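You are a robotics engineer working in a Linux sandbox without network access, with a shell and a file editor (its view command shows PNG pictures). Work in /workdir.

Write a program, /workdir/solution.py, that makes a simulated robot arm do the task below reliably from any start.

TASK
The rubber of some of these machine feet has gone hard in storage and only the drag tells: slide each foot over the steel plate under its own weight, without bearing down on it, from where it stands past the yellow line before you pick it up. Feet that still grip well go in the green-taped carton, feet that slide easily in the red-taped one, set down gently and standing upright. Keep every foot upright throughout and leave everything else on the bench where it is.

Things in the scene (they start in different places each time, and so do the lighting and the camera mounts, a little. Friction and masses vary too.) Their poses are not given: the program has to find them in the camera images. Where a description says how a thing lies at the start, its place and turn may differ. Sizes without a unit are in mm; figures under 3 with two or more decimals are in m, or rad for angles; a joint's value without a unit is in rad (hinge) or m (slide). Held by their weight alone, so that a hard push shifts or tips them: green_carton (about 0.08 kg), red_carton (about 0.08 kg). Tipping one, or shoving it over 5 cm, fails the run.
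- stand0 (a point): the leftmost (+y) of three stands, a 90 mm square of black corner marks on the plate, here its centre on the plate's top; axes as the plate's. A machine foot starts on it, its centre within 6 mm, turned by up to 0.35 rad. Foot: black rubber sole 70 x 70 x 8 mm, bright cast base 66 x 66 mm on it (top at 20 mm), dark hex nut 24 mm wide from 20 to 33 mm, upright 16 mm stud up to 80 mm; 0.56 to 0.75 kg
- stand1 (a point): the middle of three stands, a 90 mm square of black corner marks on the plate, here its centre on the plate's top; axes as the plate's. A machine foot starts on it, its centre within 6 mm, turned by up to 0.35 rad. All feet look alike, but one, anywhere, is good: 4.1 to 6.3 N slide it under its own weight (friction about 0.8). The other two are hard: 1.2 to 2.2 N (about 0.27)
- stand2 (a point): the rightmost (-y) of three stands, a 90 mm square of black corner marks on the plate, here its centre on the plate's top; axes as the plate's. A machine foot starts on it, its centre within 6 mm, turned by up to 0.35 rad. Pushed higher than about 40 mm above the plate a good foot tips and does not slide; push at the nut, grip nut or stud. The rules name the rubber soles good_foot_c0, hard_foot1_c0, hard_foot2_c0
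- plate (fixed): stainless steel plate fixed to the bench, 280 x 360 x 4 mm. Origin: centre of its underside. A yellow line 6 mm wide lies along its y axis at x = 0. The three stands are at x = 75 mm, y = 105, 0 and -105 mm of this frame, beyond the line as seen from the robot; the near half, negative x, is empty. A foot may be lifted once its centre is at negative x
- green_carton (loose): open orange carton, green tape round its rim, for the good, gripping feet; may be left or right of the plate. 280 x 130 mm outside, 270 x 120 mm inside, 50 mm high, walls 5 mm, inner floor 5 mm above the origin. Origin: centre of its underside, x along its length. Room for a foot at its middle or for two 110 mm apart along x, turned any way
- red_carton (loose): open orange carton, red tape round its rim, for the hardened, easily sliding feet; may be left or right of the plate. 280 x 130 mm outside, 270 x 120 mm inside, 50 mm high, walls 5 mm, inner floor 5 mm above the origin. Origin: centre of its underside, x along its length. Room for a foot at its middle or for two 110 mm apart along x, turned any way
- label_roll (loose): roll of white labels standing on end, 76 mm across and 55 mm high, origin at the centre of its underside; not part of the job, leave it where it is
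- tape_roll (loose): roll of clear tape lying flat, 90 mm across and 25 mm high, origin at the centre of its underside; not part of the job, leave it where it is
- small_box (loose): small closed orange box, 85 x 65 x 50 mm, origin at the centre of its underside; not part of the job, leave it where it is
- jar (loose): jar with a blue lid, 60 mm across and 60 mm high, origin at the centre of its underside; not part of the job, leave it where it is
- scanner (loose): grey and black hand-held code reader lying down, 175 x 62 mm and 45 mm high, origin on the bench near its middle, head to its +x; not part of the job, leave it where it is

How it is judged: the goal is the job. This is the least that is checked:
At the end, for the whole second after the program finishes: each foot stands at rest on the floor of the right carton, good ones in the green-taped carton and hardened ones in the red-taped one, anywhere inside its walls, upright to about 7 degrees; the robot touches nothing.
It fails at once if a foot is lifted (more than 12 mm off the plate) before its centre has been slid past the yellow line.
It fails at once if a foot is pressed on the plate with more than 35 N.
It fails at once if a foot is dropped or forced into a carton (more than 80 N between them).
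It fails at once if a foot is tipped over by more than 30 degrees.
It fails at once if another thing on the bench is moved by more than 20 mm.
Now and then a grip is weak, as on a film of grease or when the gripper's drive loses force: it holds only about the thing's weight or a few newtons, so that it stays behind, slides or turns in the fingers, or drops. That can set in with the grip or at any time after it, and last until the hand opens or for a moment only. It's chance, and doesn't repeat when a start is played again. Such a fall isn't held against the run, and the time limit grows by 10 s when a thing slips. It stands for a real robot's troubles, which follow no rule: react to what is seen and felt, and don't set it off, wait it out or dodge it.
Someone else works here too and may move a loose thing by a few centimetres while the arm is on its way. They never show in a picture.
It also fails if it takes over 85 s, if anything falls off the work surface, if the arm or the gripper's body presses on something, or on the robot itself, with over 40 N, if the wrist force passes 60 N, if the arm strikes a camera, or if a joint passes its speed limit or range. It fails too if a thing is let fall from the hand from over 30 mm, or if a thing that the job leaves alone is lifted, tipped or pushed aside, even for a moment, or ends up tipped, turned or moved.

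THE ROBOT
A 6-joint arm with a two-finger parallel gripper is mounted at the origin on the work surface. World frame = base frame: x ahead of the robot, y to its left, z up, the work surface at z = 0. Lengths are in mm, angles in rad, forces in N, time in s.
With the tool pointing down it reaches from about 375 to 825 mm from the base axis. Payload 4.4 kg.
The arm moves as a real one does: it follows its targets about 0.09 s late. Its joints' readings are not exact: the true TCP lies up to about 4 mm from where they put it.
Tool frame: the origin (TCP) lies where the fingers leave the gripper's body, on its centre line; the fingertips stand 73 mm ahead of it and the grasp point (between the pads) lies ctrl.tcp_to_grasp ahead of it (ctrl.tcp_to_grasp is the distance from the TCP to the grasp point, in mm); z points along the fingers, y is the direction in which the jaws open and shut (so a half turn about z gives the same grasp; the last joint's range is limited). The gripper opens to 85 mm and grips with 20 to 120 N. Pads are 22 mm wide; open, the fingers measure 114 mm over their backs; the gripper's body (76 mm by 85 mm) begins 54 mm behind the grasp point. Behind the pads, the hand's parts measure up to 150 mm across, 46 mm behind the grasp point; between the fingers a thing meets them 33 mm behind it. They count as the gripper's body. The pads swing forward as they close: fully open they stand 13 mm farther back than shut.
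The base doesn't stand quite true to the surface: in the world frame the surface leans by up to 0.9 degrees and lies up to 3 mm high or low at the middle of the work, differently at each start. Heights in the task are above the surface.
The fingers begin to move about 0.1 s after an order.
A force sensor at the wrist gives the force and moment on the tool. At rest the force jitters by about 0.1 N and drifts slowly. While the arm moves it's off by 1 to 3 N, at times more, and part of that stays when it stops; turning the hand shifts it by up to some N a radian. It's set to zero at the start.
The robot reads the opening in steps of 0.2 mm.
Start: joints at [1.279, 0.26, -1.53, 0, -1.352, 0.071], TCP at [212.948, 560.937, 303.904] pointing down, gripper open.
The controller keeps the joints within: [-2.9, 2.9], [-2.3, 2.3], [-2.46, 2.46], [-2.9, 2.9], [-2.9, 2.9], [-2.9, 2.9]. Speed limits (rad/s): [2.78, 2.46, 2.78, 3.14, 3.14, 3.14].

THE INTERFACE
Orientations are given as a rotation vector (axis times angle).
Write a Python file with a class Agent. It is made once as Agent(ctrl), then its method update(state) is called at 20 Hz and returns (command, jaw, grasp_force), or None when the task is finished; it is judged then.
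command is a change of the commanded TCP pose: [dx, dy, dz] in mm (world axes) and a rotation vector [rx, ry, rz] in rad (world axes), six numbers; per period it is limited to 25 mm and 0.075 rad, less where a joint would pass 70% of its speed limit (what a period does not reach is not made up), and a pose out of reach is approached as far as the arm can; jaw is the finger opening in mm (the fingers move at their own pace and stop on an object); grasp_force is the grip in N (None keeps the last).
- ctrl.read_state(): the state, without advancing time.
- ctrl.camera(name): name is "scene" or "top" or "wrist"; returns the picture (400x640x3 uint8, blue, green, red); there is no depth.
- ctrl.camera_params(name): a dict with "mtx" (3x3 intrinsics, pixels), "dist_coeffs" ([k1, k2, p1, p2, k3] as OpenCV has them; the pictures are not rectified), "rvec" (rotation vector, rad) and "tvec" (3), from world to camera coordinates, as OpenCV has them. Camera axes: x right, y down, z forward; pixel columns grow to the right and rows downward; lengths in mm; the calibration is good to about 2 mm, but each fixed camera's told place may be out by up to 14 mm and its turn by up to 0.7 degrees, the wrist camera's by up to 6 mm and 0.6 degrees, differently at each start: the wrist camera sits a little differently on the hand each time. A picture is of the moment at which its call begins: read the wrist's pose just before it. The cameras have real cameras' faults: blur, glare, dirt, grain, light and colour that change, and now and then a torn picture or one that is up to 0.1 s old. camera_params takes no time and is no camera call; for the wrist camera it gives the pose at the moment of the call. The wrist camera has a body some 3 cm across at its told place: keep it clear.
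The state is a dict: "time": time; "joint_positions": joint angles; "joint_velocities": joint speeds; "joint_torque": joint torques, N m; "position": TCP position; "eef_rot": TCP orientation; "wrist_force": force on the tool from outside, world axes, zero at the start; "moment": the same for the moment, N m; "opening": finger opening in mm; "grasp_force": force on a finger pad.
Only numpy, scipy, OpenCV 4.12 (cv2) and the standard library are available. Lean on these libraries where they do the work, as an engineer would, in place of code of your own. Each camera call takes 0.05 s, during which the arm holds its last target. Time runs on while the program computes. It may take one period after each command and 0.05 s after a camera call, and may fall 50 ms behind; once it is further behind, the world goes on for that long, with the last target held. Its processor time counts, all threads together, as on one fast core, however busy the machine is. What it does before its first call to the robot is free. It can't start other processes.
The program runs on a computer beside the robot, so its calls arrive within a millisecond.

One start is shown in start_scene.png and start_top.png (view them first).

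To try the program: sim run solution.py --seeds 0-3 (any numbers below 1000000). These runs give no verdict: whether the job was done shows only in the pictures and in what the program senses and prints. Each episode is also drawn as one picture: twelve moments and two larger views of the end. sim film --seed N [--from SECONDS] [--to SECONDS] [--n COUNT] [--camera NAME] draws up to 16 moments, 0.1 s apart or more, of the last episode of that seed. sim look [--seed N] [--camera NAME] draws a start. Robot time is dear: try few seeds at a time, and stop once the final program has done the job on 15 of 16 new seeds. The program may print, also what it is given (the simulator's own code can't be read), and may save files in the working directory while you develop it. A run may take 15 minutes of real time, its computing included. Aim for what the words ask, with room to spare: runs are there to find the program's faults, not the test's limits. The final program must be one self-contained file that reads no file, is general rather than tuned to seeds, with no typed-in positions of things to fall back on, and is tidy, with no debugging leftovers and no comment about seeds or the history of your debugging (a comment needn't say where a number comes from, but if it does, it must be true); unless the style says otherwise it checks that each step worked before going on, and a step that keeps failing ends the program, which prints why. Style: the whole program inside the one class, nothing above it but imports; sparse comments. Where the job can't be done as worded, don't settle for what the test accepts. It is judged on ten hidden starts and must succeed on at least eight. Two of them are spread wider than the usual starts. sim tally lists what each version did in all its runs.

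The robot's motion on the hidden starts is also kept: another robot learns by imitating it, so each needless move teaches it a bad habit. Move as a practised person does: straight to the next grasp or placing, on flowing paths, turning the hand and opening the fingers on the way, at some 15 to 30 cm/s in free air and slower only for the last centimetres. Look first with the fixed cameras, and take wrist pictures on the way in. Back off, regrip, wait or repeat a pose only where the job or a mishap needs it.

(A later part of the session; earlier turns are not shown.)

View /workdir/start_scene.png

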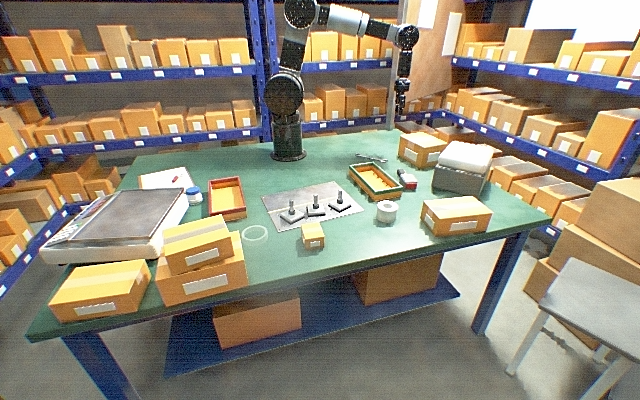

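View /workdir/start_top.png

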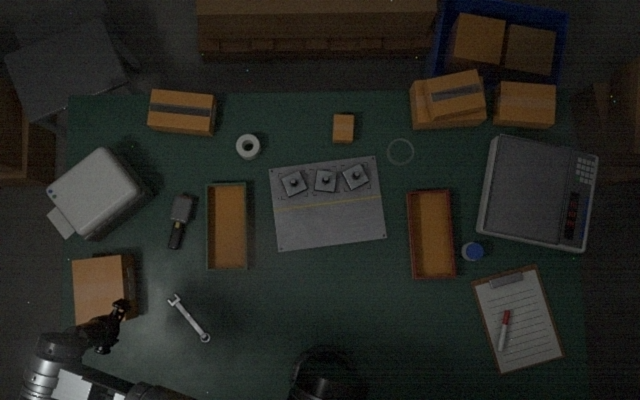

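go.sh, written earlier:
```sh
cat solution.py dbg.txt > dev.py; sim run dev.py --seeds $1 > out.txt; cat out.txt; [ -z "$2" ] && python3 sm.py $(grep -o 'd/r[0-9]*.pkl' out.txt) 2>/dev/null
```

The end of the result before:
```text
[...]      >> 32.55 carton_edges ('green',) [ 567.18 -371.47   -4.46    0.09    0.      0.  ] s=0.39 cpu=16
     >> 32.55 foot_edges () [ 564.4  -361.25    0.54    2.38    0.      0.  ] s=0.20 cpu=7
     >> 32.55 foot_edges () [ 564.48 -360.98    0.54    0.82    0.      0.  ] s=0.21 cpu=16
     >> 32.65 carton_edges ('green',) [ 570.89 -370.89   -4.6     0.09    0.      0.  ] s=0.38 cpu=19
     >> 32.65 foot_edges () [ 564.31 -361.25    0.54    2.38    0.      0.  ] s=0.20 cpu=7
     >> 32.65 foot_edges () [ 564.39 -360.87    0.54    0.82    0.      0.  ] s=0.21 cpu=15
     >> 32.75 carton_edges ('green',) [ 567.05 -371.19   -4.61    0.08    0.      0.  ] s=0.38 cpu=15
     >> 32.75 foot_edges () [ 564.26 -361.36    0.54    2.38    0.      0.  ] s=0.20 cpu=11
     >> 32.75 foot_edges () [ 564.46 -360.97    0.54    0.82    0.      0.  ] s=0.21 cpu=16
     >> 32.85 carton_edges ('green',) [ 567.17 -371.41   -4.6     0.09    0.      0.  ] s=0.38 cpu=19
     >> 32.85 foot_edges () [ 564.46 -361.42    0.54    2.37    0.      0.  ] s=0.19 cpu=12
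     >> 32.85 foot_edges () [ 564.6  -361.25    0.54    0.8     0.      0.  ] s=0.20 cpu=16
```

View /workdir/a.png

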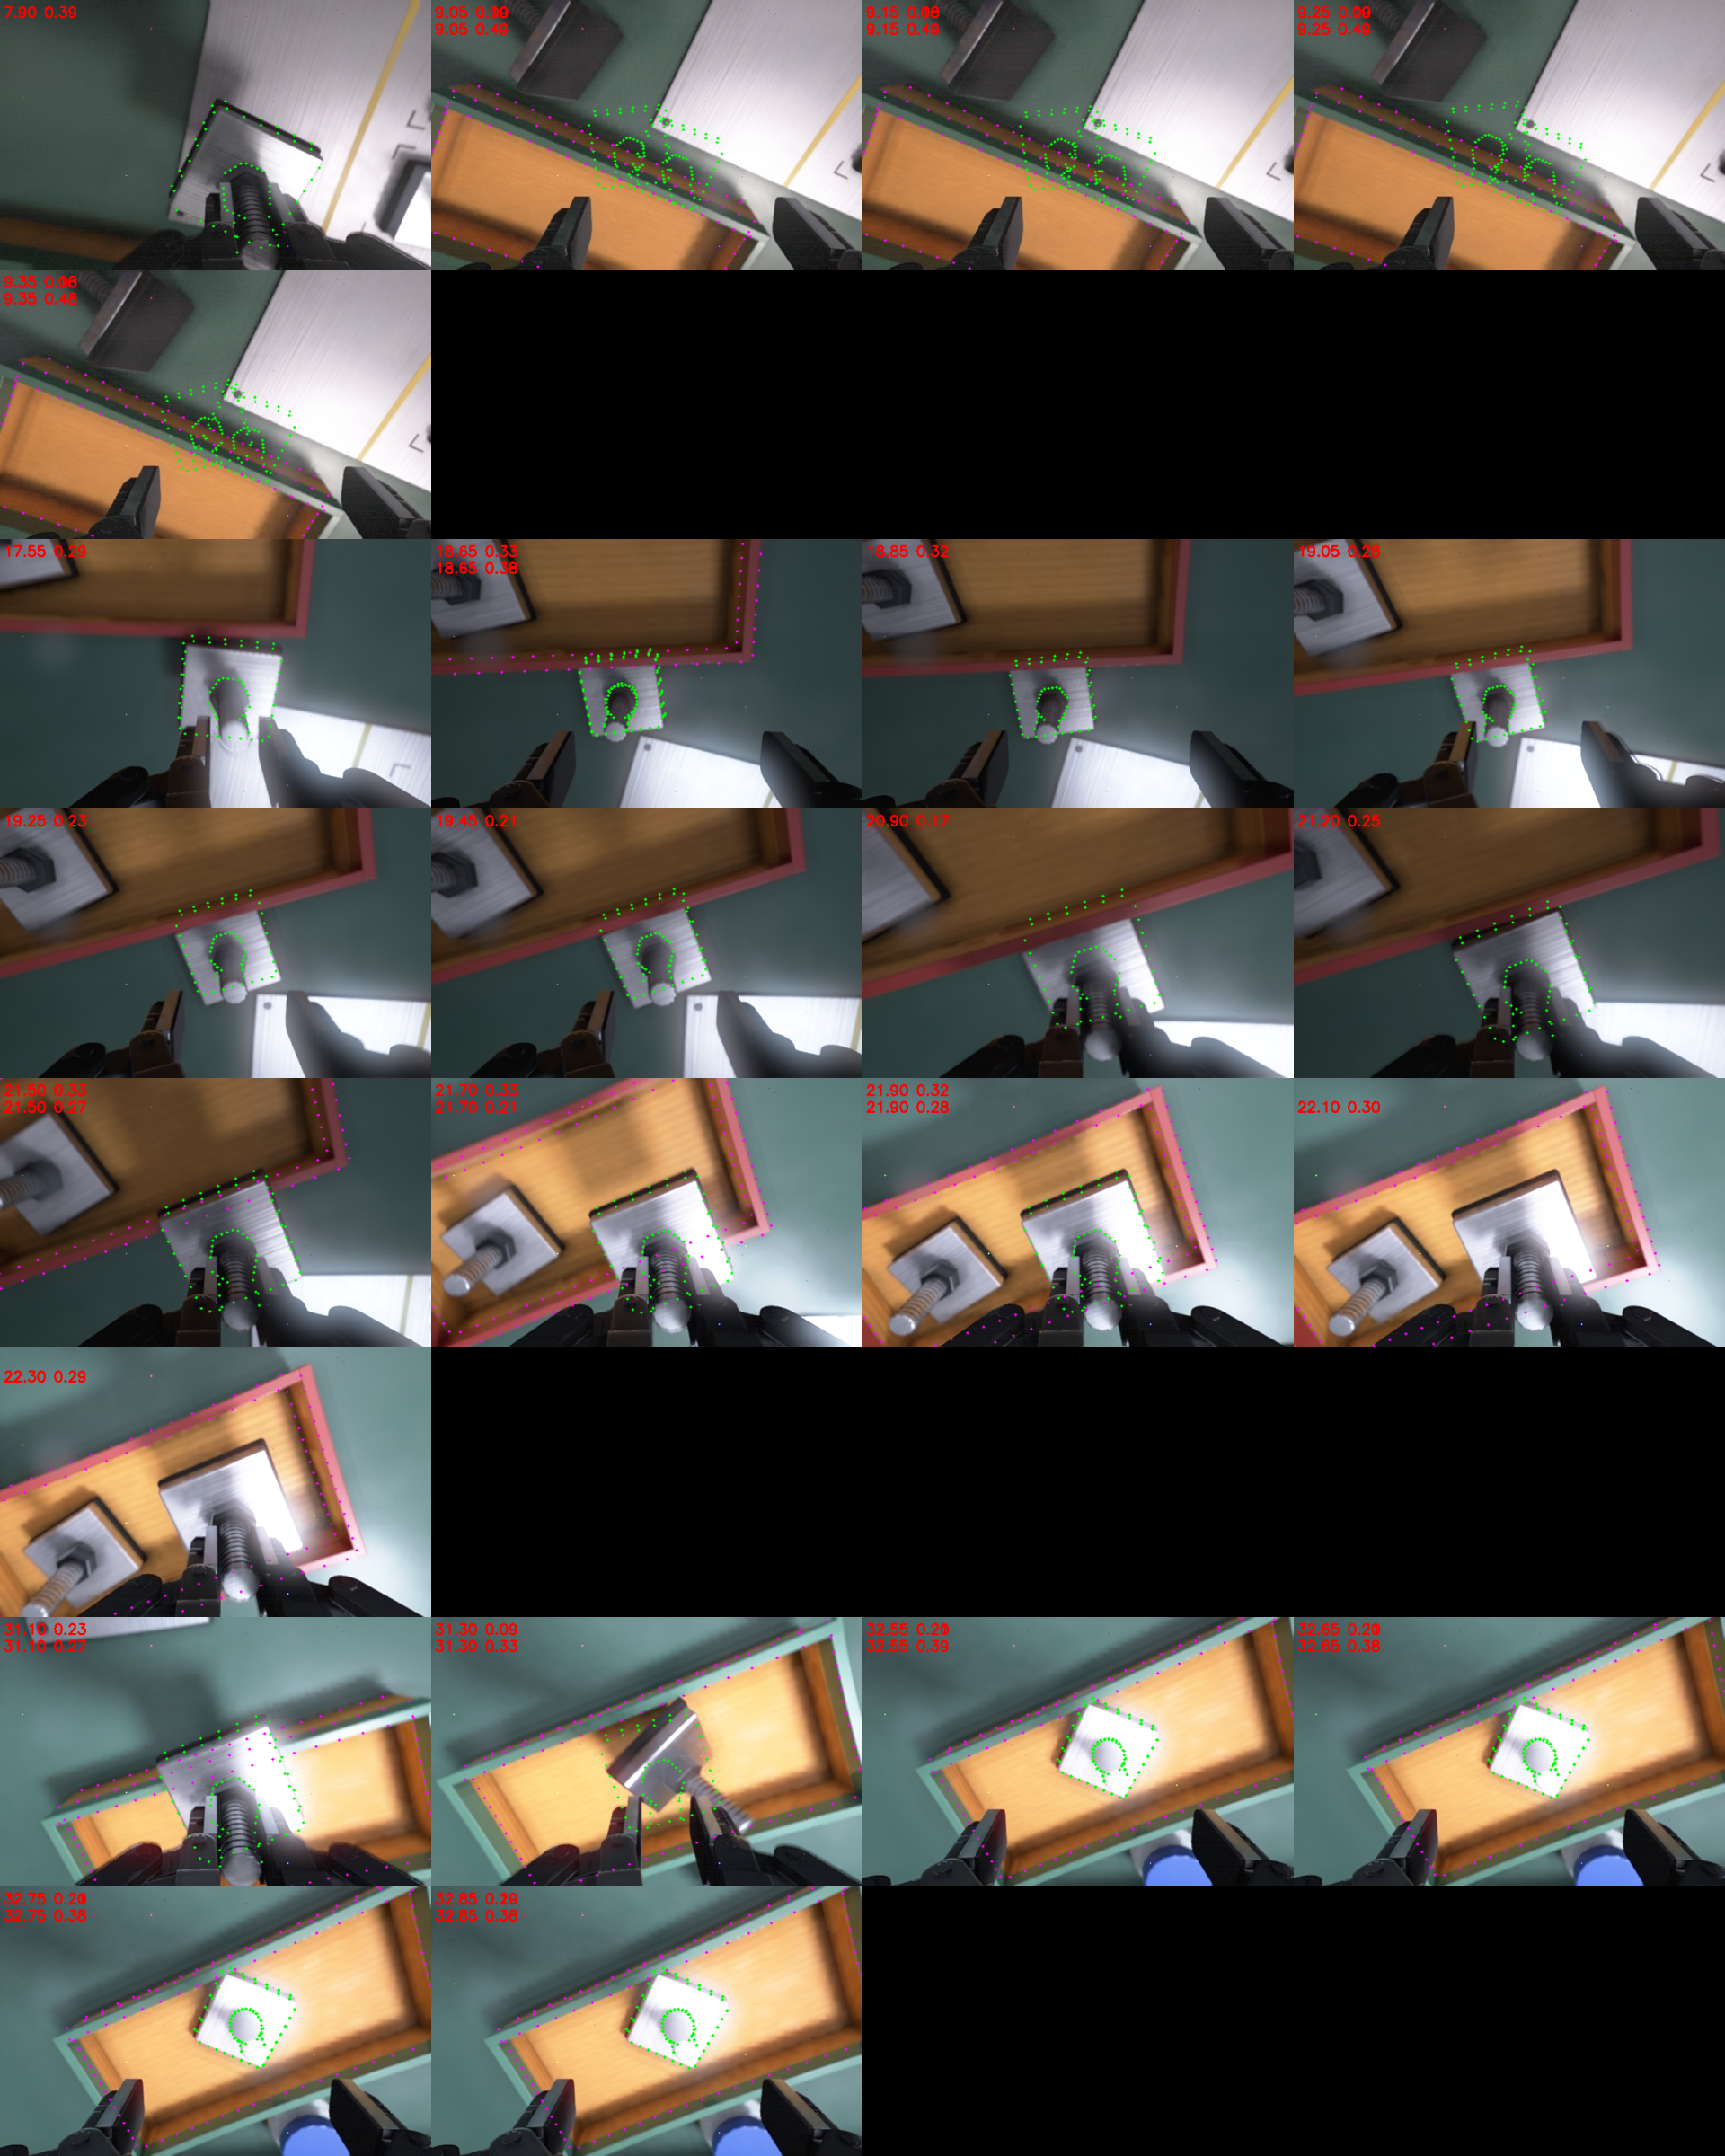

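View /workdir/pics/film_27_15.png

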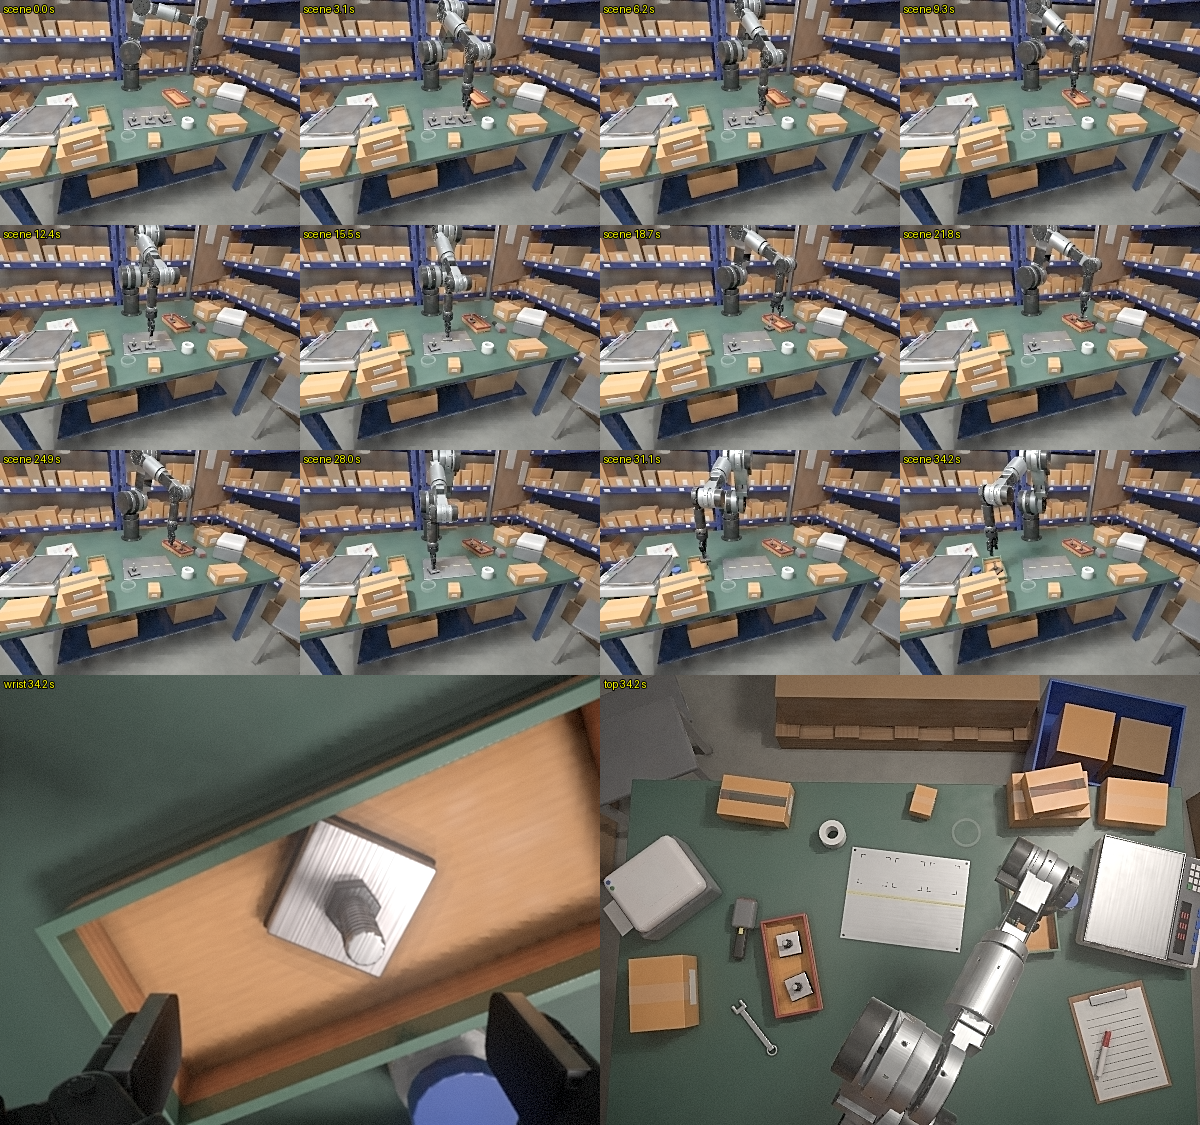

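```bash
cd /workdir && cat -n solution.py
```

```bash
cd /workdir && cat go.sh dbg.txt inj.txt sm.py an.py; ls; sim tally
```

```text
     1	from collections import deque
     2	from functools import partial
     3	
     4	import cv2
     5	import numpy as np
     6	from scipy.spatial.transform import Rotation
     7	
     8	
     9	class Agent:
    10	    """Drags each foot over the line with one finger, then sorts it by the drag felt at the wrist.
    11	
    12	    The pose of a thing is (x, y, z, yaw, slope along x, slope along y). A waypoint is the TCP's
    13	    (x, y, z, yaw), fingers down; at yaw 0 the jaws open along world x. Units: mm, rad, N, s.
    14	    """
    15	
    16	    DT = 0.05
    17	    DOWN = Rotation.from_matrix([[0, 1, 0], [1, 0, 0], [0, 0, -1]])
    18	    FAST, SINK, SLIDE, CREEP, EASE, TOUCH = 270.0, 160.0, 75.0, 55.0, 35.0, 14.0
    19	    OPEN, STRADDLE, GRIP_FORCE = 85.0, 50.0, 25.0
    20	    # Heights of the TCP over a foot's sole: fingertips beside the nut, beside the stud, clear of the stud
    21	    NUT_LEVEL, STUD_LEVEL, HOVER = 95.0, 107.0, 172.0
    22	    CARRY = 66.0  # height of a carried sole over the carton's floor, clear of its rim
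    23	    LEAN = 0.05  # a foot that lands edge first gives way in the fingers, which softens the contact
    24	    SLIDE_END = -35.0  # plate x of the foot's centre
    25	    PAD_LEAD = 14.0  # how far the hand runs ahead of the foot that its far finger pulls
    26	    WEIGHT, FRICTION_LIMIT = 6.4, 0.28
    27	    STANDS = ((75, 105, 0), (75, 0, 0), (75, -105, 0))
    28	    TRIES = 4
    29	
    30	    def __init__(self, ctrl):
    31	        cv2.setNumThreads(1)
    32	        self.ctrl = ctrl
    33	        self.state = ctrl.read_state()
    34	        self.sent = self.state["position"].copy(), Rotation.from_rotvec(self.state["eef_rot"])
    35	        self.smoothing = np.hanning(11)[1:-1] / np.hanning(11).sum()
    36	        self.trail = deque([self.hand()] * len(self.smoothing), len(self.smoothing))
    37	        self.aim = self.hand()
    38	        self.route = []
    39	        self.clock = self.pictured = self.state["time"]
    40	        self.forces = deque([self.state["wrist_force"]], 40)
    41	        self.unloaded, self.speed = self.state["wrist_force"], 0.0
    42	        self.jaw, self.lean, self.leaning = self.OPEN, 0.0, False
    43	        self.mount = np.zeros(3)
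    44	        self.plate, self.cartons = None, {}
    45	        self.filled, self.floors = {"green": [], "red": []}, {}
    46	        self.waiting = list(self.STANDS)
    47	        self.job = self.sort_feet()
    48	
    49	    def update(self, state):
    50	        elapsed = max(state["time"] - self.state["time"], self.DT)
    51	        self.speed = np.linalg.norm(state["position"] - self.state["position"]) / elapsed
    52	        self.state = state
    53	        self.forces.append(state["wrist_force"])
    54	        try:
    55	            return next(self.job), self.jaw, self.GRIP_FORCE
    56	        except StopIteration:
    57	            print("Done: all three feet are sorted.")
    58	        except RuntimeError as reason:
    59	            print(f"Stopped: {reason}.")
    60	        return None
    61	
    62	    # The job
    63	
    64	    def sort_feet(self):
    65	        self.survey()
    66	        yield from self.fly_in()
    67	        while self.waiting:
    68	            stand = min(self.waiting, key=lambda s: self.distance(self.world(self.plate, s)))
    69	            self.waiting.remove(stand)
    70	            yield from self.sort_foot(self.pose_on(self.plate, stand))
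    71	        yield from self.finish_route()
    72	
    73	    def sort_foot(self, foot):
    74	        colour, friction = None, None
    75	        for _ in range(self.TRIES + 2):
    76	            if friction is None or colour is None and self.local(self.plate, foot)[0] > -15:
    77	                foot = yield from self.straddle(foot, self.NUT_LEVEL + 6, 6)
    78	                foot, friction = yield from self.slide(foot)
    79	            else:
    80	                foot = yield from self.straddle(foot, self.STUD_LEVEL, 0)
    81	                yield from self.finish_route()
    82	            hang = (yield from self.grip(foot)) if friction else None
    83	            if hang is None:
    84	                foot = yield from self.find_again(foot)
    85	                continue
    86	            colour = colour or self.grade(friction)
    87	            foot, placed = yield from self.deliver(foot, hang, colour)
    88	            if not placed:
    89	                foot = yield from self.find_again(foot)
    90	            along = self.local(self.cartons[colour], foot)[0]
    91	            in_the_way = colour == "red" and not self.filled[colour] and abs(along) < 40
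    92	            if placed or self.inside(self.cartons[colour], foot) and not in_the_way:
    93	                self.filled[colour].append(along)
    94	                return
    95	        raise RuntimeError("a foot keeps slipping from the fingers")
    96	
    97	    def fly_in(self):
    98	        """Heads for the first stand, finding the camera's mount and the plate on the way."""
    99	        views = []
   100	        first = min(self.STANDS, key=lambda s: self.distance(self.world(self.plate, s)))
   101	        coarse = self.plate
   102	        for _ in range(400):
   103	            above = self.above(self.pose_on(self.plate, first), self.HOVER + 15, self.plate[3])
   104	            self.go((above, self.FAST))
   105	            near = self.distance(above) < 110
   106	            view = yield from self.step(look=0.2 if near else 0.35)
   107	            if view is None:
   108	                continue
   109	            if len(views) < 5:
   110	                views.append(view)
   111	                if len(views) == 5:
   112	                    self.calibrate(views)
   113	            elif near and self.see_plate(view, (50, 50, 10, 0.08), []):
   114	                for carton in self.cartons.values():
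   115	                    carton[:2] += self.plate[:2] - coarse[:2]
   116	                return
   117	        raise RuntimeError("the wrist camera does not find the plate")
   118	
   119	    def straddle(self, foot, level, beyond):
   120	        """Lowers the half-open fingers on either side of the stud; returns where the foot is."""
   121	        fits, plate_fits, misses = [], [(self.plate, 120)], 0
   122	        holder = next((c for c in self.cartons.values() if self.inside(c, foot)), self.plate)
   123	        yaw = self.reachable_yaw(foot, holder[3], np.pi)
   124	        offset = np.r_[beyond * self.turn(self.plate[3])[:, 0], 0]
   125	        self.jaw = self.STRADDLE
   126	        for _ in range(300):
   127	            above, beside = (self.above(foot, height, yaw) + offset for height in (self.HOVER, level))
   128	            lead = self.trail[-1]
   129	            low, astray = lead[2] < above[2] - 15, self.distance(above, lead)
   130	            if len(fits) > 1 and astray < 12 and self.distance(above) < 25:
   131	                self.descend(beside, (14, self.SINK), (0, self.CREEP))
   132	                if self.gap(beside, lead) < 0.5:
   133	                    return foot
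   134	            elif low and astray > 12:
   135	                self.go((np.r_[lead[:2], above[2], lead[3]], self.SINK))
   136	            else:
   137	                self.go((above, self.FAST))
   138	            view = yield from self.step(look=0.2 if self.distance(above) < 80 and lead[2] > beside[2] + 12 else None)
   139	            if self.force(1)[2] - self.force(30)[2] > 12:
   140	                yield from self.retreat()
   141	                raise RuntimeError("the fingers came down on something")
   142	            if view is None:
   143	                continue
   144	            if self.on_plate(foot) and not low and self.see_plate(view, (15, 15, 6, 0.02), plate_fits):
   145	                foot[2] = self.ground(foot)
   146	            seen, score = self.match(view, "bright", self.foot_edges, foot, (48, 48, 0, 0.6))
   147	            if score > 0.24:
   148	                foot[[0, 1, 3]] = self.blend(fits, seen, view)[[0, 1, 3]]
   149	            elif (misses := misses + 1) > 15:
   150	                break
   151	        raise RuntimeError("the wrist camera does not find the foot")
   152	
   153	    def slide(self, foot):
   154	        """Pulls the loose foot along with the far finger; returns where it ends and its drag over its load.
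   155	
   156	        The hand climbs a little on the way: a pad that sinks at all bears down on the foot by friction.
   157	        """
   158	        x, y, _ = self.local(self.plate, foot)
   159	        stop, yaw = max(min(self.SLIDE_END, x - 50), -100), self.trail[-1][3]
   160	        profile = ((x - 6, 0, self.EASE), (x - 25, 2, self.CREEP), (stop - self.PAD_LEAD, 4.5, self.SLIDE))
   161	        self.go(*((self.above(self.pose_on(self.plate, (along, y, 0)), self.NUT_LEVEL + climb, yaw), speed)
   162	                  for along, climb, speed in profile))
   163	        unloaded, frictions, relief = [self.force(3)], [], 0.0
   164	        while self.route:
   165	            yield from self.step()
   166	            # Only one pad is loaded, and the gripper reports the mean of the two.
   167	            drag = 2 * self.state["grasp_force"]
   168	            if drag < 0.2 and not frictions:
   169	                unloaded.append(self.force(1))
   170	            self.unloaded = np.median(unloaded[-12:], 0)
   171	            force = self.force(1) - self.unloaded
   172	            if np.linalg.norm(force) > 25:
   173	                yield from self.retreat()
   174	                raise RuntimeError("the foot is jammed on the plate")
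   175	            if force[2] > 1.2 and relief < 2:
   176	                relief += 0.4
   177	                self.route = [(point + (0, 0, 0.4, 0), speed) for point, speed in self.route]
   178	                self.trail[-1] = self.trail[-1] + (0, 0, 0.4, 0)
   179	            if drag > 0.2 and x - self.local(self.plate, self.hand())[0] > self.PAD_LEAD + 6:
   180	                frictions.append(drag / max(self.WEIGHT + force[2], 3))
   181	        foot = np.r_[self.world(self.plate, (stop, y, 0)), foot[3:]]
   182	        return foot, np.median(frictions) if len(frictions) > 4 else None
   183	
   184	    def grade(self, friction):
   185	        colour = "green" if friction > self.FRICTION_LIMIT else "red"
   186	        print(f"Friction {friction:.2f}: to the {colour} carton.")
   187	        if len(self.filled[colour]) >= (1 if colour == "green" else 2):
   188	            print("Warning: that is one more of this kind than expected.")
   189	        return colour
   190	
   191	    def grip(self, foot):
   192	        """Closes on the stud while rising; returns how far the sole hangs below the TCP, or None."""
   193	        centred = self.above(foot, self.STUD_LEVEL, self.trail[-1][3])
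   194	        self.go((centred, self.EASE), (centred + (0, 0, 22, 0), self.EASE * 0.9))
   195	        for _ in range(50):
   196	            before = self.hand()[2]
   197	            yield from self.step()
   198	            height, opening = self.hand()[2] - foot[2], self.state["opening"]
   199	            if height > self.STUD_LEVEL - 1.5 and self.hand()[2] > before + 0.2 and self.distance(centred) < 8:
   200	                self.jaw = 0.0
   201	            if opening < 10:
   202	                break
   203	            if opening < 30 and self.state["grasp_force"] > 8:
   204	                return (self.hand()[2] + before) / 2 - foot[2]
   205	        print("The fingers did not get hold of the stud.")
   206	        return None
   207	
   208	    def deliver(self, foot, hang, colour):
   209	        """Carries the foot to its carton; returns its last known pose and whether it was set down there."""
   210	        start, origin = foot, self.above(foot, hang, self.trail[-1][3])
   211	        held = np.array([0, 0, -hang, 0, 0, 0])
   212	        fits, misses, stage, measured, slipped = [], 0, 0, False, False
   213	        for _ in range(400):
   214	            slot = self.free_slot(colour)
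   215	            yaw = self.reachable_yaw(slot, slot[3] - held[3], np.pi / 2) if measured else origin[3]
   216	            above = self.holding(slot, held, yaw) + (0, 0, self.CARRY, 0)
   217	            way, lead = self.way_over(origin, above), self.trail[-1]
   218	            while stage < len(way) - 1 and self.distance(way[stage], lead) < 14 and lead[2] > way[stage][2] - 9:
   219	                stage += 1
   220	            self.go(*((point, self.FAST if i else self.SINK) for i, point in enumerate(way) if i >= stage))
   221	            near, lifted = self.distance(above) < 90, self.hand()[2] - origin[2]
   222	            self.leaning |= bool(lifted > 25)
   223	            view = yield from self.step(look=(0.2 if near else 0.3) if lifted > 1.5 else None)
   224	            foot = np.r_[self.hand()[:2], start[2], self.hand()[3] + held[3], 0, 0]
   225	            if self.lost(lifted):
   226	                print("The foot slipped out of the fingers.")
   227	                return foot, False
   228	            if view is None:
   229	                continue
   230	            if not measured:
   231	                held, measured = self.see_held(view, held, (1, 8, 0, 0.8))
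   232	            else:
   233	                seen, clear = self.see_held(view, held - (0, 0, 15, 0, 0, 0), (0, 0, 20, 0.05))
   234	                if clear and seen[2] < held[2] - 5:
   235	                    print("The foot is sliding in the fingers.")
   236	                    held, slipped = seen, True
   237	                elif clear and seen[2] < held[2] - 1.5:
   238	                    held = seen
   239	            if slipped and self.distance(origin) < 15:
   240	                self.halt()
   241	                self.leaning = True
   242	                yield from self.set_down(self.holding(foot, held, self.hand()[3]))
   243	                return foot, False
   244	            if near and self.see_carton(view, colour, fits):
   245	                goal = self.holding(self.free_slot(colour), held, yaw)
   246	                if len(fits) > 1 and self.distance(goal, view["hand"]) < 18:
   247	                    landed = yield from self.set_down(goal, partial(self.follow_carton, colour, fits, held, yaw))
   248	                    foot = self.free_slot(colour)
   249	                    if landed:
   250	                        if not slipped:
   251	                            self.floors[colour] = self.hand()[2] + held[2]
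   252	                        yield from self.leave()
   253	                    return foot, landed
   254	            elif near and (misses := misses + 1) > 12:
   255	                break
   256	        self.go(*((point, self.SINK) for point in way[-2::-1]))
   257	        yield from self.finish_route()
   258	        yield from self.set_down(self.holding(start, held, origin[3]))
< truncated lines 259-489 >
...poses of the plate and the cartons from a plan view of the bench."""
   490	        cell = 6
   491	        x, y = np.mgrid[150:1000:cell, -720:720:cell]
   492	        reach = (np.hypot(x, y) < 850) & (x > 250)
   493	        for _ in range(self.TRIES):
   494	            view = self.view("top")
   495	            image = cv2.GaussianBlur(view["image"].astype(np.float32), (0, 0), 0.8) + 4
   496	            (b, g, r), (low_b, _, low_r) = (
   497	                cv2.split(cv2.remap(image, *np.float32(self.project(view, np.dstack([x, y, 0 * x + z]))), cv2.INTER_LINEAR))
   498	                for z in (40, 4))
   499	            orange = (r - b) / (r + b)
   500	            low, high = np.percentile(orange[reach], (50, 96))
   501	            orange = np.float32(np.clip((orange - low) / (high - low) * 2 - 0.5, 0, 1))
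   502	            (px, py, pyaw), plate_score = self.rectangles(np.log(np.minimum(low_r, low_b)), (280, 360), x, y, [reach & (abs(y) < 300)])[0]
   503	            sides = [reach & (abs(y - py - side * 370) < 180) for side in (1, -1)]
   504	            found = self.rectangles(orange, (274, 124), x, y, sides)
   505	            if plate_score < 0.1 or min(score for _, score in found) < 0.35:
   506	                continue
   507	            redness = (r - 2 * g + b) / (r + g + b)
   508	            tapes = []
   509	            for (cx, cy, yaw), _ in found:
   510	                carton = np.array([cx, cy, 0, yaw, 0, 0])
   511	                off_rim = (abs(self.local(carton, np.dstack([x, y, 0 * x]))[..., :2]) - (137, 62)).max(-1)
   512	                tapes.append((np.percentile(redness[abs(off_rim) < 12], 85), carton))
   513	            tapes.sort(key=lambda tape: tape[0])
   514	            if tapes[1][0] - tapes[0][0] > 0.03:
   515	                self.cartons = {"green": tapes[0][1], "red": tapes[1][1]}
   516	                self.plate = np.array([px, py, 4, pyaw, 0, 0])
   517	                return
   518	        raise RuntimeError("the top camera does not show the plate and both cartons")
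   519	
   520	    @staticmethod
   521	    def rectangles(plan, size, x, y, regions):
   522	        """The best place and turn, in each region, for a rectangle that stands out from its surround."""
   523	        cell, band = x[1, 0] - x[0, 0], 20
   524	        half = int(np.hypot(*(np.add(size, 2 * band))) / 2 / cell)
   525	        dx, dy = np.mgrid[-half:half + 1, -half:half + 1] * cell
   526	        yaws, scores = np.arange(-0.6, 0.61, 0.075), []
   527	        for yaw in yaws:
   528	            c, s = np.cos(yaw), np.sin(yaw)
   529	            out = np.maximum(abs(dx * c + dy * s) - size[0] / 2, abs(dy * c - dx * s) - size[1] / 2)
   530	            inner, outer = (out < 0) & (out > -2 * band), (out > 0) & (out < band)
   531	            scores.append(cv2.filter2D(plan, -1, np.float32(inner / inner.sum() - outer / outer.sum())))
   532	        scores, found = np.array(scores), []
   533	        for region in regions:
   534	            k, i, j = np.unravel_index((scores * region).argmax(), scores.shape)
   535	            found.append(((x[i, j], y[i, j], yaws[k]), scores[k, i, j]))
   536	        return found
   537	
   538	    def calibrate(self, views):
   539	        """Corrects the wrist camera's place on the hand by the outline of the open fingers."""
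   540	        view = self.from_hand(views[-1], views[-1]["tool"])
   541	        view["image"] = np.uint8(np.mean([v["image"] for v in views], 0))
   542	        offset, score = self.match(view, "bright", self.finger_edges, np.zeros(6), (7, 7, 7, 0), (2.5, 1.2))
   543	        if score > 0.2 and np.linalg.norm(offset) < 10:
   544	            self.mount = -offset[:3]
   545	        else:
   546	            print("The fingers are not clear in the picture; using the camera's told place.")
   547	
   548	    @staticmethod
   549	    def from_hand(view, axes):
   550	        return dict(view, rot=view["rot"] @ axes, eye=(view["eye"] - view["hand"][:3]) @ axes)
   551	
   552	    def see_held(self, view, held, span):
   553	        """The pose of the held foot relative to the TCP, and whether it was clearly seen."""
   554	        view = self.from_hand(view, view["tool"] @ self.DOWN.as_matrix().T)
   555	        seen, score = self.match(view, "bright", self.foot_edges, held, span)
   556	        return (seen, True) if score > 0.2 else (held, False)
   557	
   558	    def see_plate(self, view, span, fits):
   559	        seen, score = self.match(view, "bright", self.plate_edges, self.plate, span, lean=0.01)
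   560	        if score > 0.2:
   561	            self.plate = self.blend(fits, seen, view)
   562	            self.plate[4:] = self.plate[4:].clip(-0.016, 0.016)
   563	        return score > 0.2
   564	
   565	    def see_carton(self, view, colour, fits):
   566	        guess = self.cartons[colour].copy()
   567	        guess[2] = self.bench(guess)
   568	        seen, score = self.match(view, "warm", partial(self.carton_edges, colour), guess, (55, 55, 0, 0.2), (5, 4, 2.5, 1.2))
   569	        if score > 0.16:
   570	            self.cartons[colour] = self.blend(fits, seen, view)
   571	        return score > 0.16
   572	
   573	    def blend(self, fits, seen, view):
   574	        """Adds a fit to those that agree with it. Pictures may be late or torn, so slow moments weigh most."""
   575	        fits[:] = [(pose, speed) for pose, speed in fits
   576	                   if self.distance(pose, seen) < 8 + 0.06 * (speed + view["speed"])] + [(seen, view["speed"])]
   577	        poses, speeds = map(np.array, zip(*fits))
   578	        return np.average(poses, 0, (1 + (speeds / 40) ** 2) ** -2)
   579	
   580	    # Edge models: rows of (point, direction, signed); a signed edge has its brighter side on the left
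   581	
   582	    @staticmethod
   583	    def edge(a, b, count, signed=True):
   584	        a, b = np.array(a, float), np.array(b, float)
   585	        along = (b - a) / np.linalg.norm(b - a)
   586	        return [(*(a + (b - a) * (i + 0.5) / count), *along, signed) for i in range(count)]
   587	
   588	    @staticmethod
   589	    def corners(hx, hy, z):
   590	        return np.array([(hx, -hy, z), (hx, hy, z), (-hx, hy, z), (-hx, -hy, z), (hx, -hy, z)], float)
   591	
   592	    def plate_edges(self, eye):
   593	        rim = self.corners(140, 180, 0)
   594	        edges = [e for i in range(4) for e in self.edge(rim[i], rim[i + 1], 18)]
   595	        edges += self.edge((3, 180, 0), (3, -180, 0), 14) + self.edge((-3, -180, 0), (-3, 180, 0), 14)
   596	        for stand in self.STANDS:
   597	            for half, sense in ((45, -1), (43, 1)):
   598	                mark = self.corners(half, half, 0)[::sense] + stand
   599	                for i in range(4):
   600	                    edges += self.edge(mark[i], mark[i + 1], 6)[::5]
   601	        return edges
   602	
   603	    def foot_edges(self, eye):
   604	        edges = []
   605	        sole, seam, top = self.corners(35, 35, 0), self.corners(33, 33, 8), self.corners(31.7, 31.7, 20)
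   606	        for i, out in enumerate((eye[0], eye[1], -eye[0], -eye[1])):
   607	            if out > 15:
   608	                edges += self.edge(sole[i + 1], sole[i], 6)
   609	            if out > 33:
   610	                edges += self.edge(seam[i], seam[i + 1], 6)
   611	            else:
   612	                edges += self.edge(top[i], top[i + 1], 8, out > 15)
   613	        for k in range(6):
   614	            a, b, out = (self.turn((k + f) * np.pi / 3)[:, 0] for f in (0, 1, 0.5))
   615	            if out @ eye > -0.8 * np.hypot(*eye[:2]):
   616	                z = (0, 0, 20 if out @ eye > 12 else 33)
   617	                edges += self.edge(13.9 * b + z, 13.9 * a + z, 4)
   618	        side = 8 * np.array([-eye[1], eye[0], 0]) / np.hypot(*eye[:2])
   619	        for flank in (side, -side):
   620	            edges += self.edge(flank + (0, 0, 50), flank + (0, 0, 80), 3, False)
   621	        return edges
   622	
   623	    def carton_edges(self, colour, eye):
   624	        """Borders between bench, cardboard and tape; red tape is warmer than cardboard, green tape colder."""
   625	        edges, sense = [], -1 if colour == "red" else 1
   626	        for i, out in enumerate((eye[0] - 137, eye[1] - 62, -eye[0] - 137, -eye[1] - 62)):
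   627	            lines = [(-6, 50.5 if out > 0 else 34, sense)]
   628	            if out > 15:
   629	                lines += [(0, 0, 1), (1, 34, -sense)]
   630	            elif colour == "red":
   631	                lines += [(1, 50.5 if out < 3 else 34, 1)]
   632	            for grow, z, order in lines:
   633	                ends = self.corners(140 + grow, 65 + grow, z)[i:i + 2]
   634	                edges += self.edge(*ends[::order], 18 if i % 2 else 14)
   635	        return edges
   636	
   637	    def finger_edges(self, eye):
   638	        outline = (((6.5, 55.4, 28), (6.5, 55.4, 47), 6), ((11.6, 48, 45), (11.6, 48, 53), 3),
   639	                   ((11.6, 47.5, 53.1), (11.6, 42, 53.1), 7), ((5.5, 42.7, 60), (-8.5, 42.7, 60), 9),
   640	                   ((-11.6, 42.7, 56), (-11.6, 42.7, 38), 9))
   641	        return [e for side in (-1, 1) for a, b, count in outline
   642	                for e in self.edge(*(np.array([a, b]) * (1, side, 1))[::-side], count)]
   643	
   644	    # Matching a model to a picture
   645	
   646	    @staticmethod
   647	    def turn(yaw):
   648	        c, s = np.cos(yaw), np.sin(yaw)
   649	        return np.array([[c, -s, 0], [s, c, 0], [0, 0, 1]])
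   650	
   651	    def world(self, pose, point):
   652	        axes = self.turn(pose[3])
   653	        axes[2, :2] = pose[4:6]
   654	        return np.asarray(point, float) @ axes.T + pose[:3]
   655	
   656	    def local(self, pose, point):
   657	        return (point[..., :3] - pose[:3]) @ self.turn(pose[3])
   658	
   659	    @staticmethod
   660	    def pixels(view, x, y, z):
   661	        u, v = x / z, y / z
   662	        gain = 1 + view["k1"] * (u * u + v * v)
   663	        (fx, _, cx), (_, fy, cy) = view["mtx"][:2].tolist()
   664	        return u * gain * fx + cx, v * gain * fy + cy
   665	
   666	    def project(self, view, points):
   667	        return self.pixels(view, *np.moveaxis((points - view["eye"]) @ view["rot"].T, -1, 0))
   668	
   669	    def outline(self, view, edges, pose):
   670	        """Pixel positions and normals of the edge points."""
   671	        u, v = self.project(view, self.world(pose, edges[:, :3]))
   672	        du, dv = np.subtract(self.project(view, self.world(pose, edges[:, :3] + edges[:, 3:6])), (u, v))
   673	        return np.float32([u, v, *(np.array([dv, -du]) / np.hypot(du, dv))])
   674	
   675	    @staticmethod
   676	    def contrast(view, feature, blur, u, v, nu, nv, signed):
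   677	        """How well the picture's gradient agrees with each edge normal, from -1 to 1."""
   678	        if feature not in view:
   679	            b, g, r = cv2.split(cv2.medianBlur(view["image"], 3).astype(np.float32) + 8)
   680	            view[feature] = 3 * (r - g) / (r + g) if feature == "warm" else cv2.log(cv2.min(r, b))
   681	        if (feature, blur) not in view:
   682	            smooth = cv2.GaussianBlur(view[feature], (0, 0), blur)
   683	            view[feature, blur] = [cv2.Sobel(smooth, -1, d, 1 - d, scale=blur / 8) for d in (1, 0)]
   684	        gx, gy = (cv2.remap(slope, u, v, cv2.INTER_LINEAR) for slope in view[feature, blur])
   685	        across = (gx * nu + gy * nv) / (cv2.magnitude(gx, gy) + (0.1 if blur < 2 else 0.04))
   686	        return np.where(signed > 0, across, 0.7 * abs(across))
   687	
   688	    def match(self, view, feature, model, pose, span, blurs=(5, 2.5, 1.2), lean=0.0):
   689	        """Coarse-to-fine search within `span` (x, y, z, yaw) of a pose; returns the best pose and its score."""
   690	        pose, span = np.array(pose, float), np.array(span, float)
   691	        prior = np.r_[span, lean, lean]
   692	        for blur in blurs:
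   693	            edges = np.array(model(self.local(pose, view["eye"])))
   694	            u, v = self.project(view, self.world(pose, edges[:, :3]))
   695	            spare = 3 * span[:2].max() - 4
   696	            edges = edges[(abs(u - 320) < 320 + spare) & (abs(v - 200) < 200 + spare)]
   697	            if len(edges) < 20:
   698	                return pose, 0.0
   699	            depth = np.median((self.world(pose, edges[:, :3]) - view["eye"]) @ view["rot"][2])
   700	            pitch = 2 * blur * depth / view["mtx"][0, 0]
   701	            counts = np.ceil(span * (1, 1, 0.6, np.hypot(*edges[:, :2].T).mean()) / pitch)
   702	            axes = [np.linspace(-s, s, 2 * int(n) + 1) for s, n in zip(span, counts)]
   703	            shifts = np.stack(np.meshgrid(*axes[:3]), -1).reshape(-1, 3)
   704	            moves = np.float32(shifts @ view["rot"].T)
   705	            best = (-1, pose)
   706	            for yaw in axes[3]:
   707	                trial = pose + (0, 0, 0, yaw, 0, 0)
   708	                spots = np.float32((self.world(trial, edges[:, :3]) - view["eye"]) @ view["rot"].T)
   709	                u, v = self.pixels(view, *(moves[:, k, None] + spots[:, k] for k in range(3)))
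   710	                normals = self.outline(view, edges, trial)[2:]
   711	                scores = self.contrast(view, feature, blur, u, v, *normals, edges[:, 6]).mean(1)
   712	                if scores.max() > best[0]:
   713	                    best = (scores.max(), trial + (*shifts[scores.argmax()], 0, 0, 0))
   714	            pose = best[1]
   715	            span = np.minimum(span, 1.4 * span / np.maximum(counts, 1))
   716	        for reach in (4, 2.5):
   717	            pose = self.polish(view, feature, edges, pose, prior, reach)
   718	        line = self.outline(view, edges, pose)
   719	        return pose, float(self.contrast(view, feature, 1.2, *line[:, None], edges[:, 6]).mean())
   720	
   721	    def polish(self, view, feature, edges, pose, prior, reach):
   722	        """Robust least-squares step on to the strongest edges within `reach` pixels."""
   723	        u, v, nu, nv = self.outline(view, edges, pose)
   724	        offsets = np.linspace(-reach, reach, 21, dtype=np.float32)[:, None]
   725	        strength = self.contrast(view, feature, 1.2, u + offsets * nu, v + offsets * nv, nu, nv, edges[:, 6])
   726	        peak = strength.argmax(0)
   727	        gaps, trust = offsets[peak, 0], strength.max(0).clip(0) * (peak % 20 > 0)
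   728	        nudged = np.array([self.project(view, self.world(pose + d, edges[:, :3])) for d in np.diag(prior) / 100])
   729	        jacobian = 100 * ((nudged - (u, v)) * (nu, nv)).sum(1).T
   730	        change = np.zeros(6)
   731	        for _ in range(5):
   732	            weighted = jacobian.T * trust / (1 + (jacobian @ change - gaps) ** 2)
   733	            change = np.linalg.solve(weighted @ jacobian + np.eye(6), weighted @ gaps)
   734	        return pose + change * prior
```

```text
cat solution.py dbg.txt > dev.py; sim run dev.py --seeds $1 > out.txt; cat out.txt; [ -z "$2" ] && python3 sm.py $(grep -o 'd/r[0-9]*.pkl' out.txt) 2>/dev/null

import pickle,os,time
Base=Agent
class Agent(Base):
    def __init__(s,c):
        s.log=[];s.views=[];s.ms=[];s.f=open('d/r%d.pkl'%os.getpid(),'wb');print(s.f.name);super().__init__(c)
    def tag(s):
        g=s.job;n=[]
        while g is not None and hasattr(g,'gi_code'): n.append(g.gi_code.co_name);g=g.gi_yieldfrom
        n=[x for x in n if x!='step'];return n[-1] if n else ''
    def match(s,view,feature,model,pose,span,*a,**k):
        t=time.process_time();r=super().match(view,feature,model,pose,span,*a,**k)
        name=model.func.__name__ if hasattr(model,'func') else model.__name__
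        s.ms.append(dict(t=s.pictured,name=name,args=getattr(model,'args',()),view={k:v for k,v in view.items() if k in('image','rot','eye','tool','hand','mtx','k1','speed')},guess=np.array(pose),span=span,pose=r[0].copy(),score=r[1],cpu=time.process_time()-t))
        return r
    def update(s,st):
        try: r=super().update(st)
        except Exception:
            import traceback;print(traceback.format_exc());r=None
        s.log.append((s.tag(),st,s.aim.copy(),s.jaw,s.plate))
        pickle.dump((s.log,s.ms),s.f);s.f.flush();s.log=[];s.ms=[]
        if r is None: print('mount',s.mount.round(1))
        return r
B2=Agent
class Agent(B2):
    PLAN=%s
    n=0;done=()
    def deliver(s,foot,hang,colour):
        s.col=colour;s.k=2-len(s.waiting);return super().deliver(foot,hang,colour)
    def update(s,st):
        r=super().update(st);t=s.tag()
        if r is None: return r
        if t in('deliver','set_down') and s.k not in s.done and s.jaw==0:
            y=abs(s.local(s.cartons[s.col],s.hand())[1]);z=s.hand()[2]-s.plate[2]-111;p=s.PLAN[s.k]
            if (p[0]=='y' and y<p[1]) or (p[0]=='up' and z>p[1]) or (p[0]=='down' and t=='set_down' and z<p[1]):
                s.done+=(s.k,);s.n=3;print('INJECT',p,round(st['time'],2),round(y),round(z))
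        if s.n: s.n-=1;return r[0],24,r[2]
        return r
import sys,numpy as np,itertools
from ld import load
from solution import Agent
A=Agent.__new__(Agent);np.set_printoptions(precision=1,suppress=True,linewidth=220)
for f in sys.argv[1:]:
    L,M=load(f);print('==',f);z0=0
    for tag,g in itertools.groupby(L,key=lambda l:l[0]):
        g=list(g);F=np.array([l[1]['wrist_force'] for l in g]);P=np.array([l[1]['position'] for l in g]);t0,t1=g[0][1]['time'],g[-1][1]['time'];G=np.array([l[1]['grasp_force'] for l in g])
        s='%-10s %.2f %.2fs Fz[%.1f %.1f] Fxy %.1f'%(tag,t0,t1-t0+.05,F[:,2].min(),F[:,2].max(),np.hypot(F[:,0],F[:,1]).max())
        ms=[m for m in M if t0-.06<=m['t']<t1-.04]
        if tag=='slide': k=G>.1;s+=' pad %.2f fz %.1f base %s npress %d/%d tilt %s'%(2*np.median(G[k]),np.median(F[k,2]),np.median(F[~k][-8:],0),(F[k,2]-np.median(F[~k,2])>1.5).sum(),k.sum(),g[0][4][4:]*57)
        if tag=='deliver': s+=' hang0 %.1f'%(P[0,2]-A.world(g[0][4],(*A.local(g[0][4],P[0])[:2],0))[2]);h=float(s.split()[-1]);s+=' vis %s'%np.array([-m['pose'][2]-h for m in ms if 'foot' in m['name']])
        if tag=='set_down':
            c=[m['pose'][2] for m in M if 'carton' in m['name'] and t0-.6<m['t']<t1];k=P[:,2].argmin()
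            s+=' floor err %.1f %s %s'%(P[k,2]-h-5-np.median(c) if c else np.nan,np.array(c),[m['args'] for m in M if m['args'] and t0-.6<m['t']<t1][:1])
        for n in('plate','foot','carton','finger'):
            sc=[round(m['score']*100) for m in ms if n in m['name']]
            if sc: s+=' %s%s'%(n,sc)
        print(s)
import pickle,sys,numpy as np,cv2
from solution import Agent,Rotation
np.set_printoptions(precision=2,suppress=True,linewidth=220)
from ld import load
log,ms=load(sys.argv[1]);A=Agent.__new__(Agent)
a,b=float(sys.argv[2]),float(sys.argv[3]);k=int(sys.argv[4]) if len(sys.argv)>4 else 1
ev=[]
for tag,st,aim,jaw,pl in log[::k] if k else []:
    ev.append((st['time'],'%-9s %.2f %s e%s F%s o%.1f g%.1f'%(tag,st['time'],np.r_[A.local(pl,st['position']).round(1),aim[3]],(st['position']-aim[:3]).round(1),st['wrist_force'].round(1),st['opening'],st['grasp_force'])))
for m in ms: ev.append((m['t']+.001,'     >> %.2f %s %s %s s=%.2f cpu=%d'%(m['t'],m['name'],m['args'],np.r_[m['pose'][:4],m['pose'][4:]*57],m['score'],m['cpu']*1000)))
for t,s in sorted(ev):
    if a<=t<=b: print(s)
I={}
for m in ms:
    if a<=m['t']<=b:
        v=m['view'];im=I.setdefault((m['t'],m['name']=='finger_edges'),v['image'].copy())
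        e=np.array(getattr(A,m['name'])(*m['args'],A.local(m['pose'],v['eye'])));u,w=A.project(v,A.world(m['pose'],e[:,:3]))
        for x,y in zip(u,w):
            if abs(x)<2000 and abs(y)<2000: cv2.circle(im,(int(x*16),int(y*16)),24,(0,255,0) if 'foot' in m['name'] else (255,0,255),-1,cv2.LINE_AA,4)
        cv2.putText(im,'%.2f %.2f'%(m['t'],m['score']),(5,25 if 'foot' in m['name'] else 50),0,.7,(0,0,255),2)
I=[cv2.resize(i,(480,300),interpolation=cv2.INTER_AREA) for i in I.values()][:24]
if I:
    I+=[0*I[0]]*(-len(I)%4);cv2.imwrite('a.png',np.vstack([np.hstack(I[i:i+4]) for i in range(0,len(I),4)]))
a.png
a0.png
a1.png
an.py
arm.npy
arm2.npy
b.png
c.png
d
dbg.txt
dev.py
e.png
ex1.py
fg.py
fl.pkl
fl.py
go.sh
i1.py
i2.py
idn.py
idn2.py
idn3.py
idn4.py
inj.txt
k.py
ld.py
out.txt
pics
probe.py
sm.py
solution.py
start_scene.png
start_top.png
t1.py
t2.py
t3.py
t4.py
t5.py
t6.py
t7.py
td.py
top.py
tops
tr.py
tr2.py
v.py
vis.py
version 1, probe.py: 2 runs, on seeds 0-1; peak wrist force 0 N, highest fall 0 mm, largest shift of a thing to be left alone 0 mm
version 2, ex1.py: 2 runs, on seeds 8-9; peak wrist force 2 N, highest fall 0 mm, largest shift of a thing to be left alone 0 mm
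version 3, dev.py: 2 runs, on seeds 0-1; peak wrist force 66 N, highest fall 0 mm, largest shift of a thing to be left alone 0 mm
version 4, dev.py: 1 runs, on seeds 1; peak wrist force 66 N, highest fall 0 mm, largest shift of a thing to be left alone 0 mm
version 5, dev.py: 2 runs, on seeds 1-2; peak wrist force 50 N, highest fall 4 mm, largest shift of a thing to be left alone 0 mm
version 6, dev.py: 4 runs, on seeds 2-5; peak wrist force 43 N, highest fall 1 mm, largest shift of a thing to be left alone 0 mm
version 7, dev.py: 4 runs, on seeds 4,6-8; peak wrist force 47 N, highest fall 0 mm, largest shift of a thing to be left alone 0 mm
version 8, dev.py: 4 runs, on seeds 8-11; peak wrist force 62 N, highest fall 0 mm, largest shift of a thing to be left alone 0 mm
version 9, dev.py: 4 runs, on seeds 10-13; peak wrist force 29 N, highest fall 0 mm, largest shift of a thing to be left alone 0 mm
version 10, i1.py: 1 runs, on seeds 14; peak wrist force 8 N, highest fall 52 mm, largest shift of a thing to be left alone 0 mm
version 11, i2.py: 1 runs, on seeds 15; peak wrist force 18 N, highest fall 52 mm, largest shift of a thing to be left alone 0 mm
The program as it stands hasn't run.
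```

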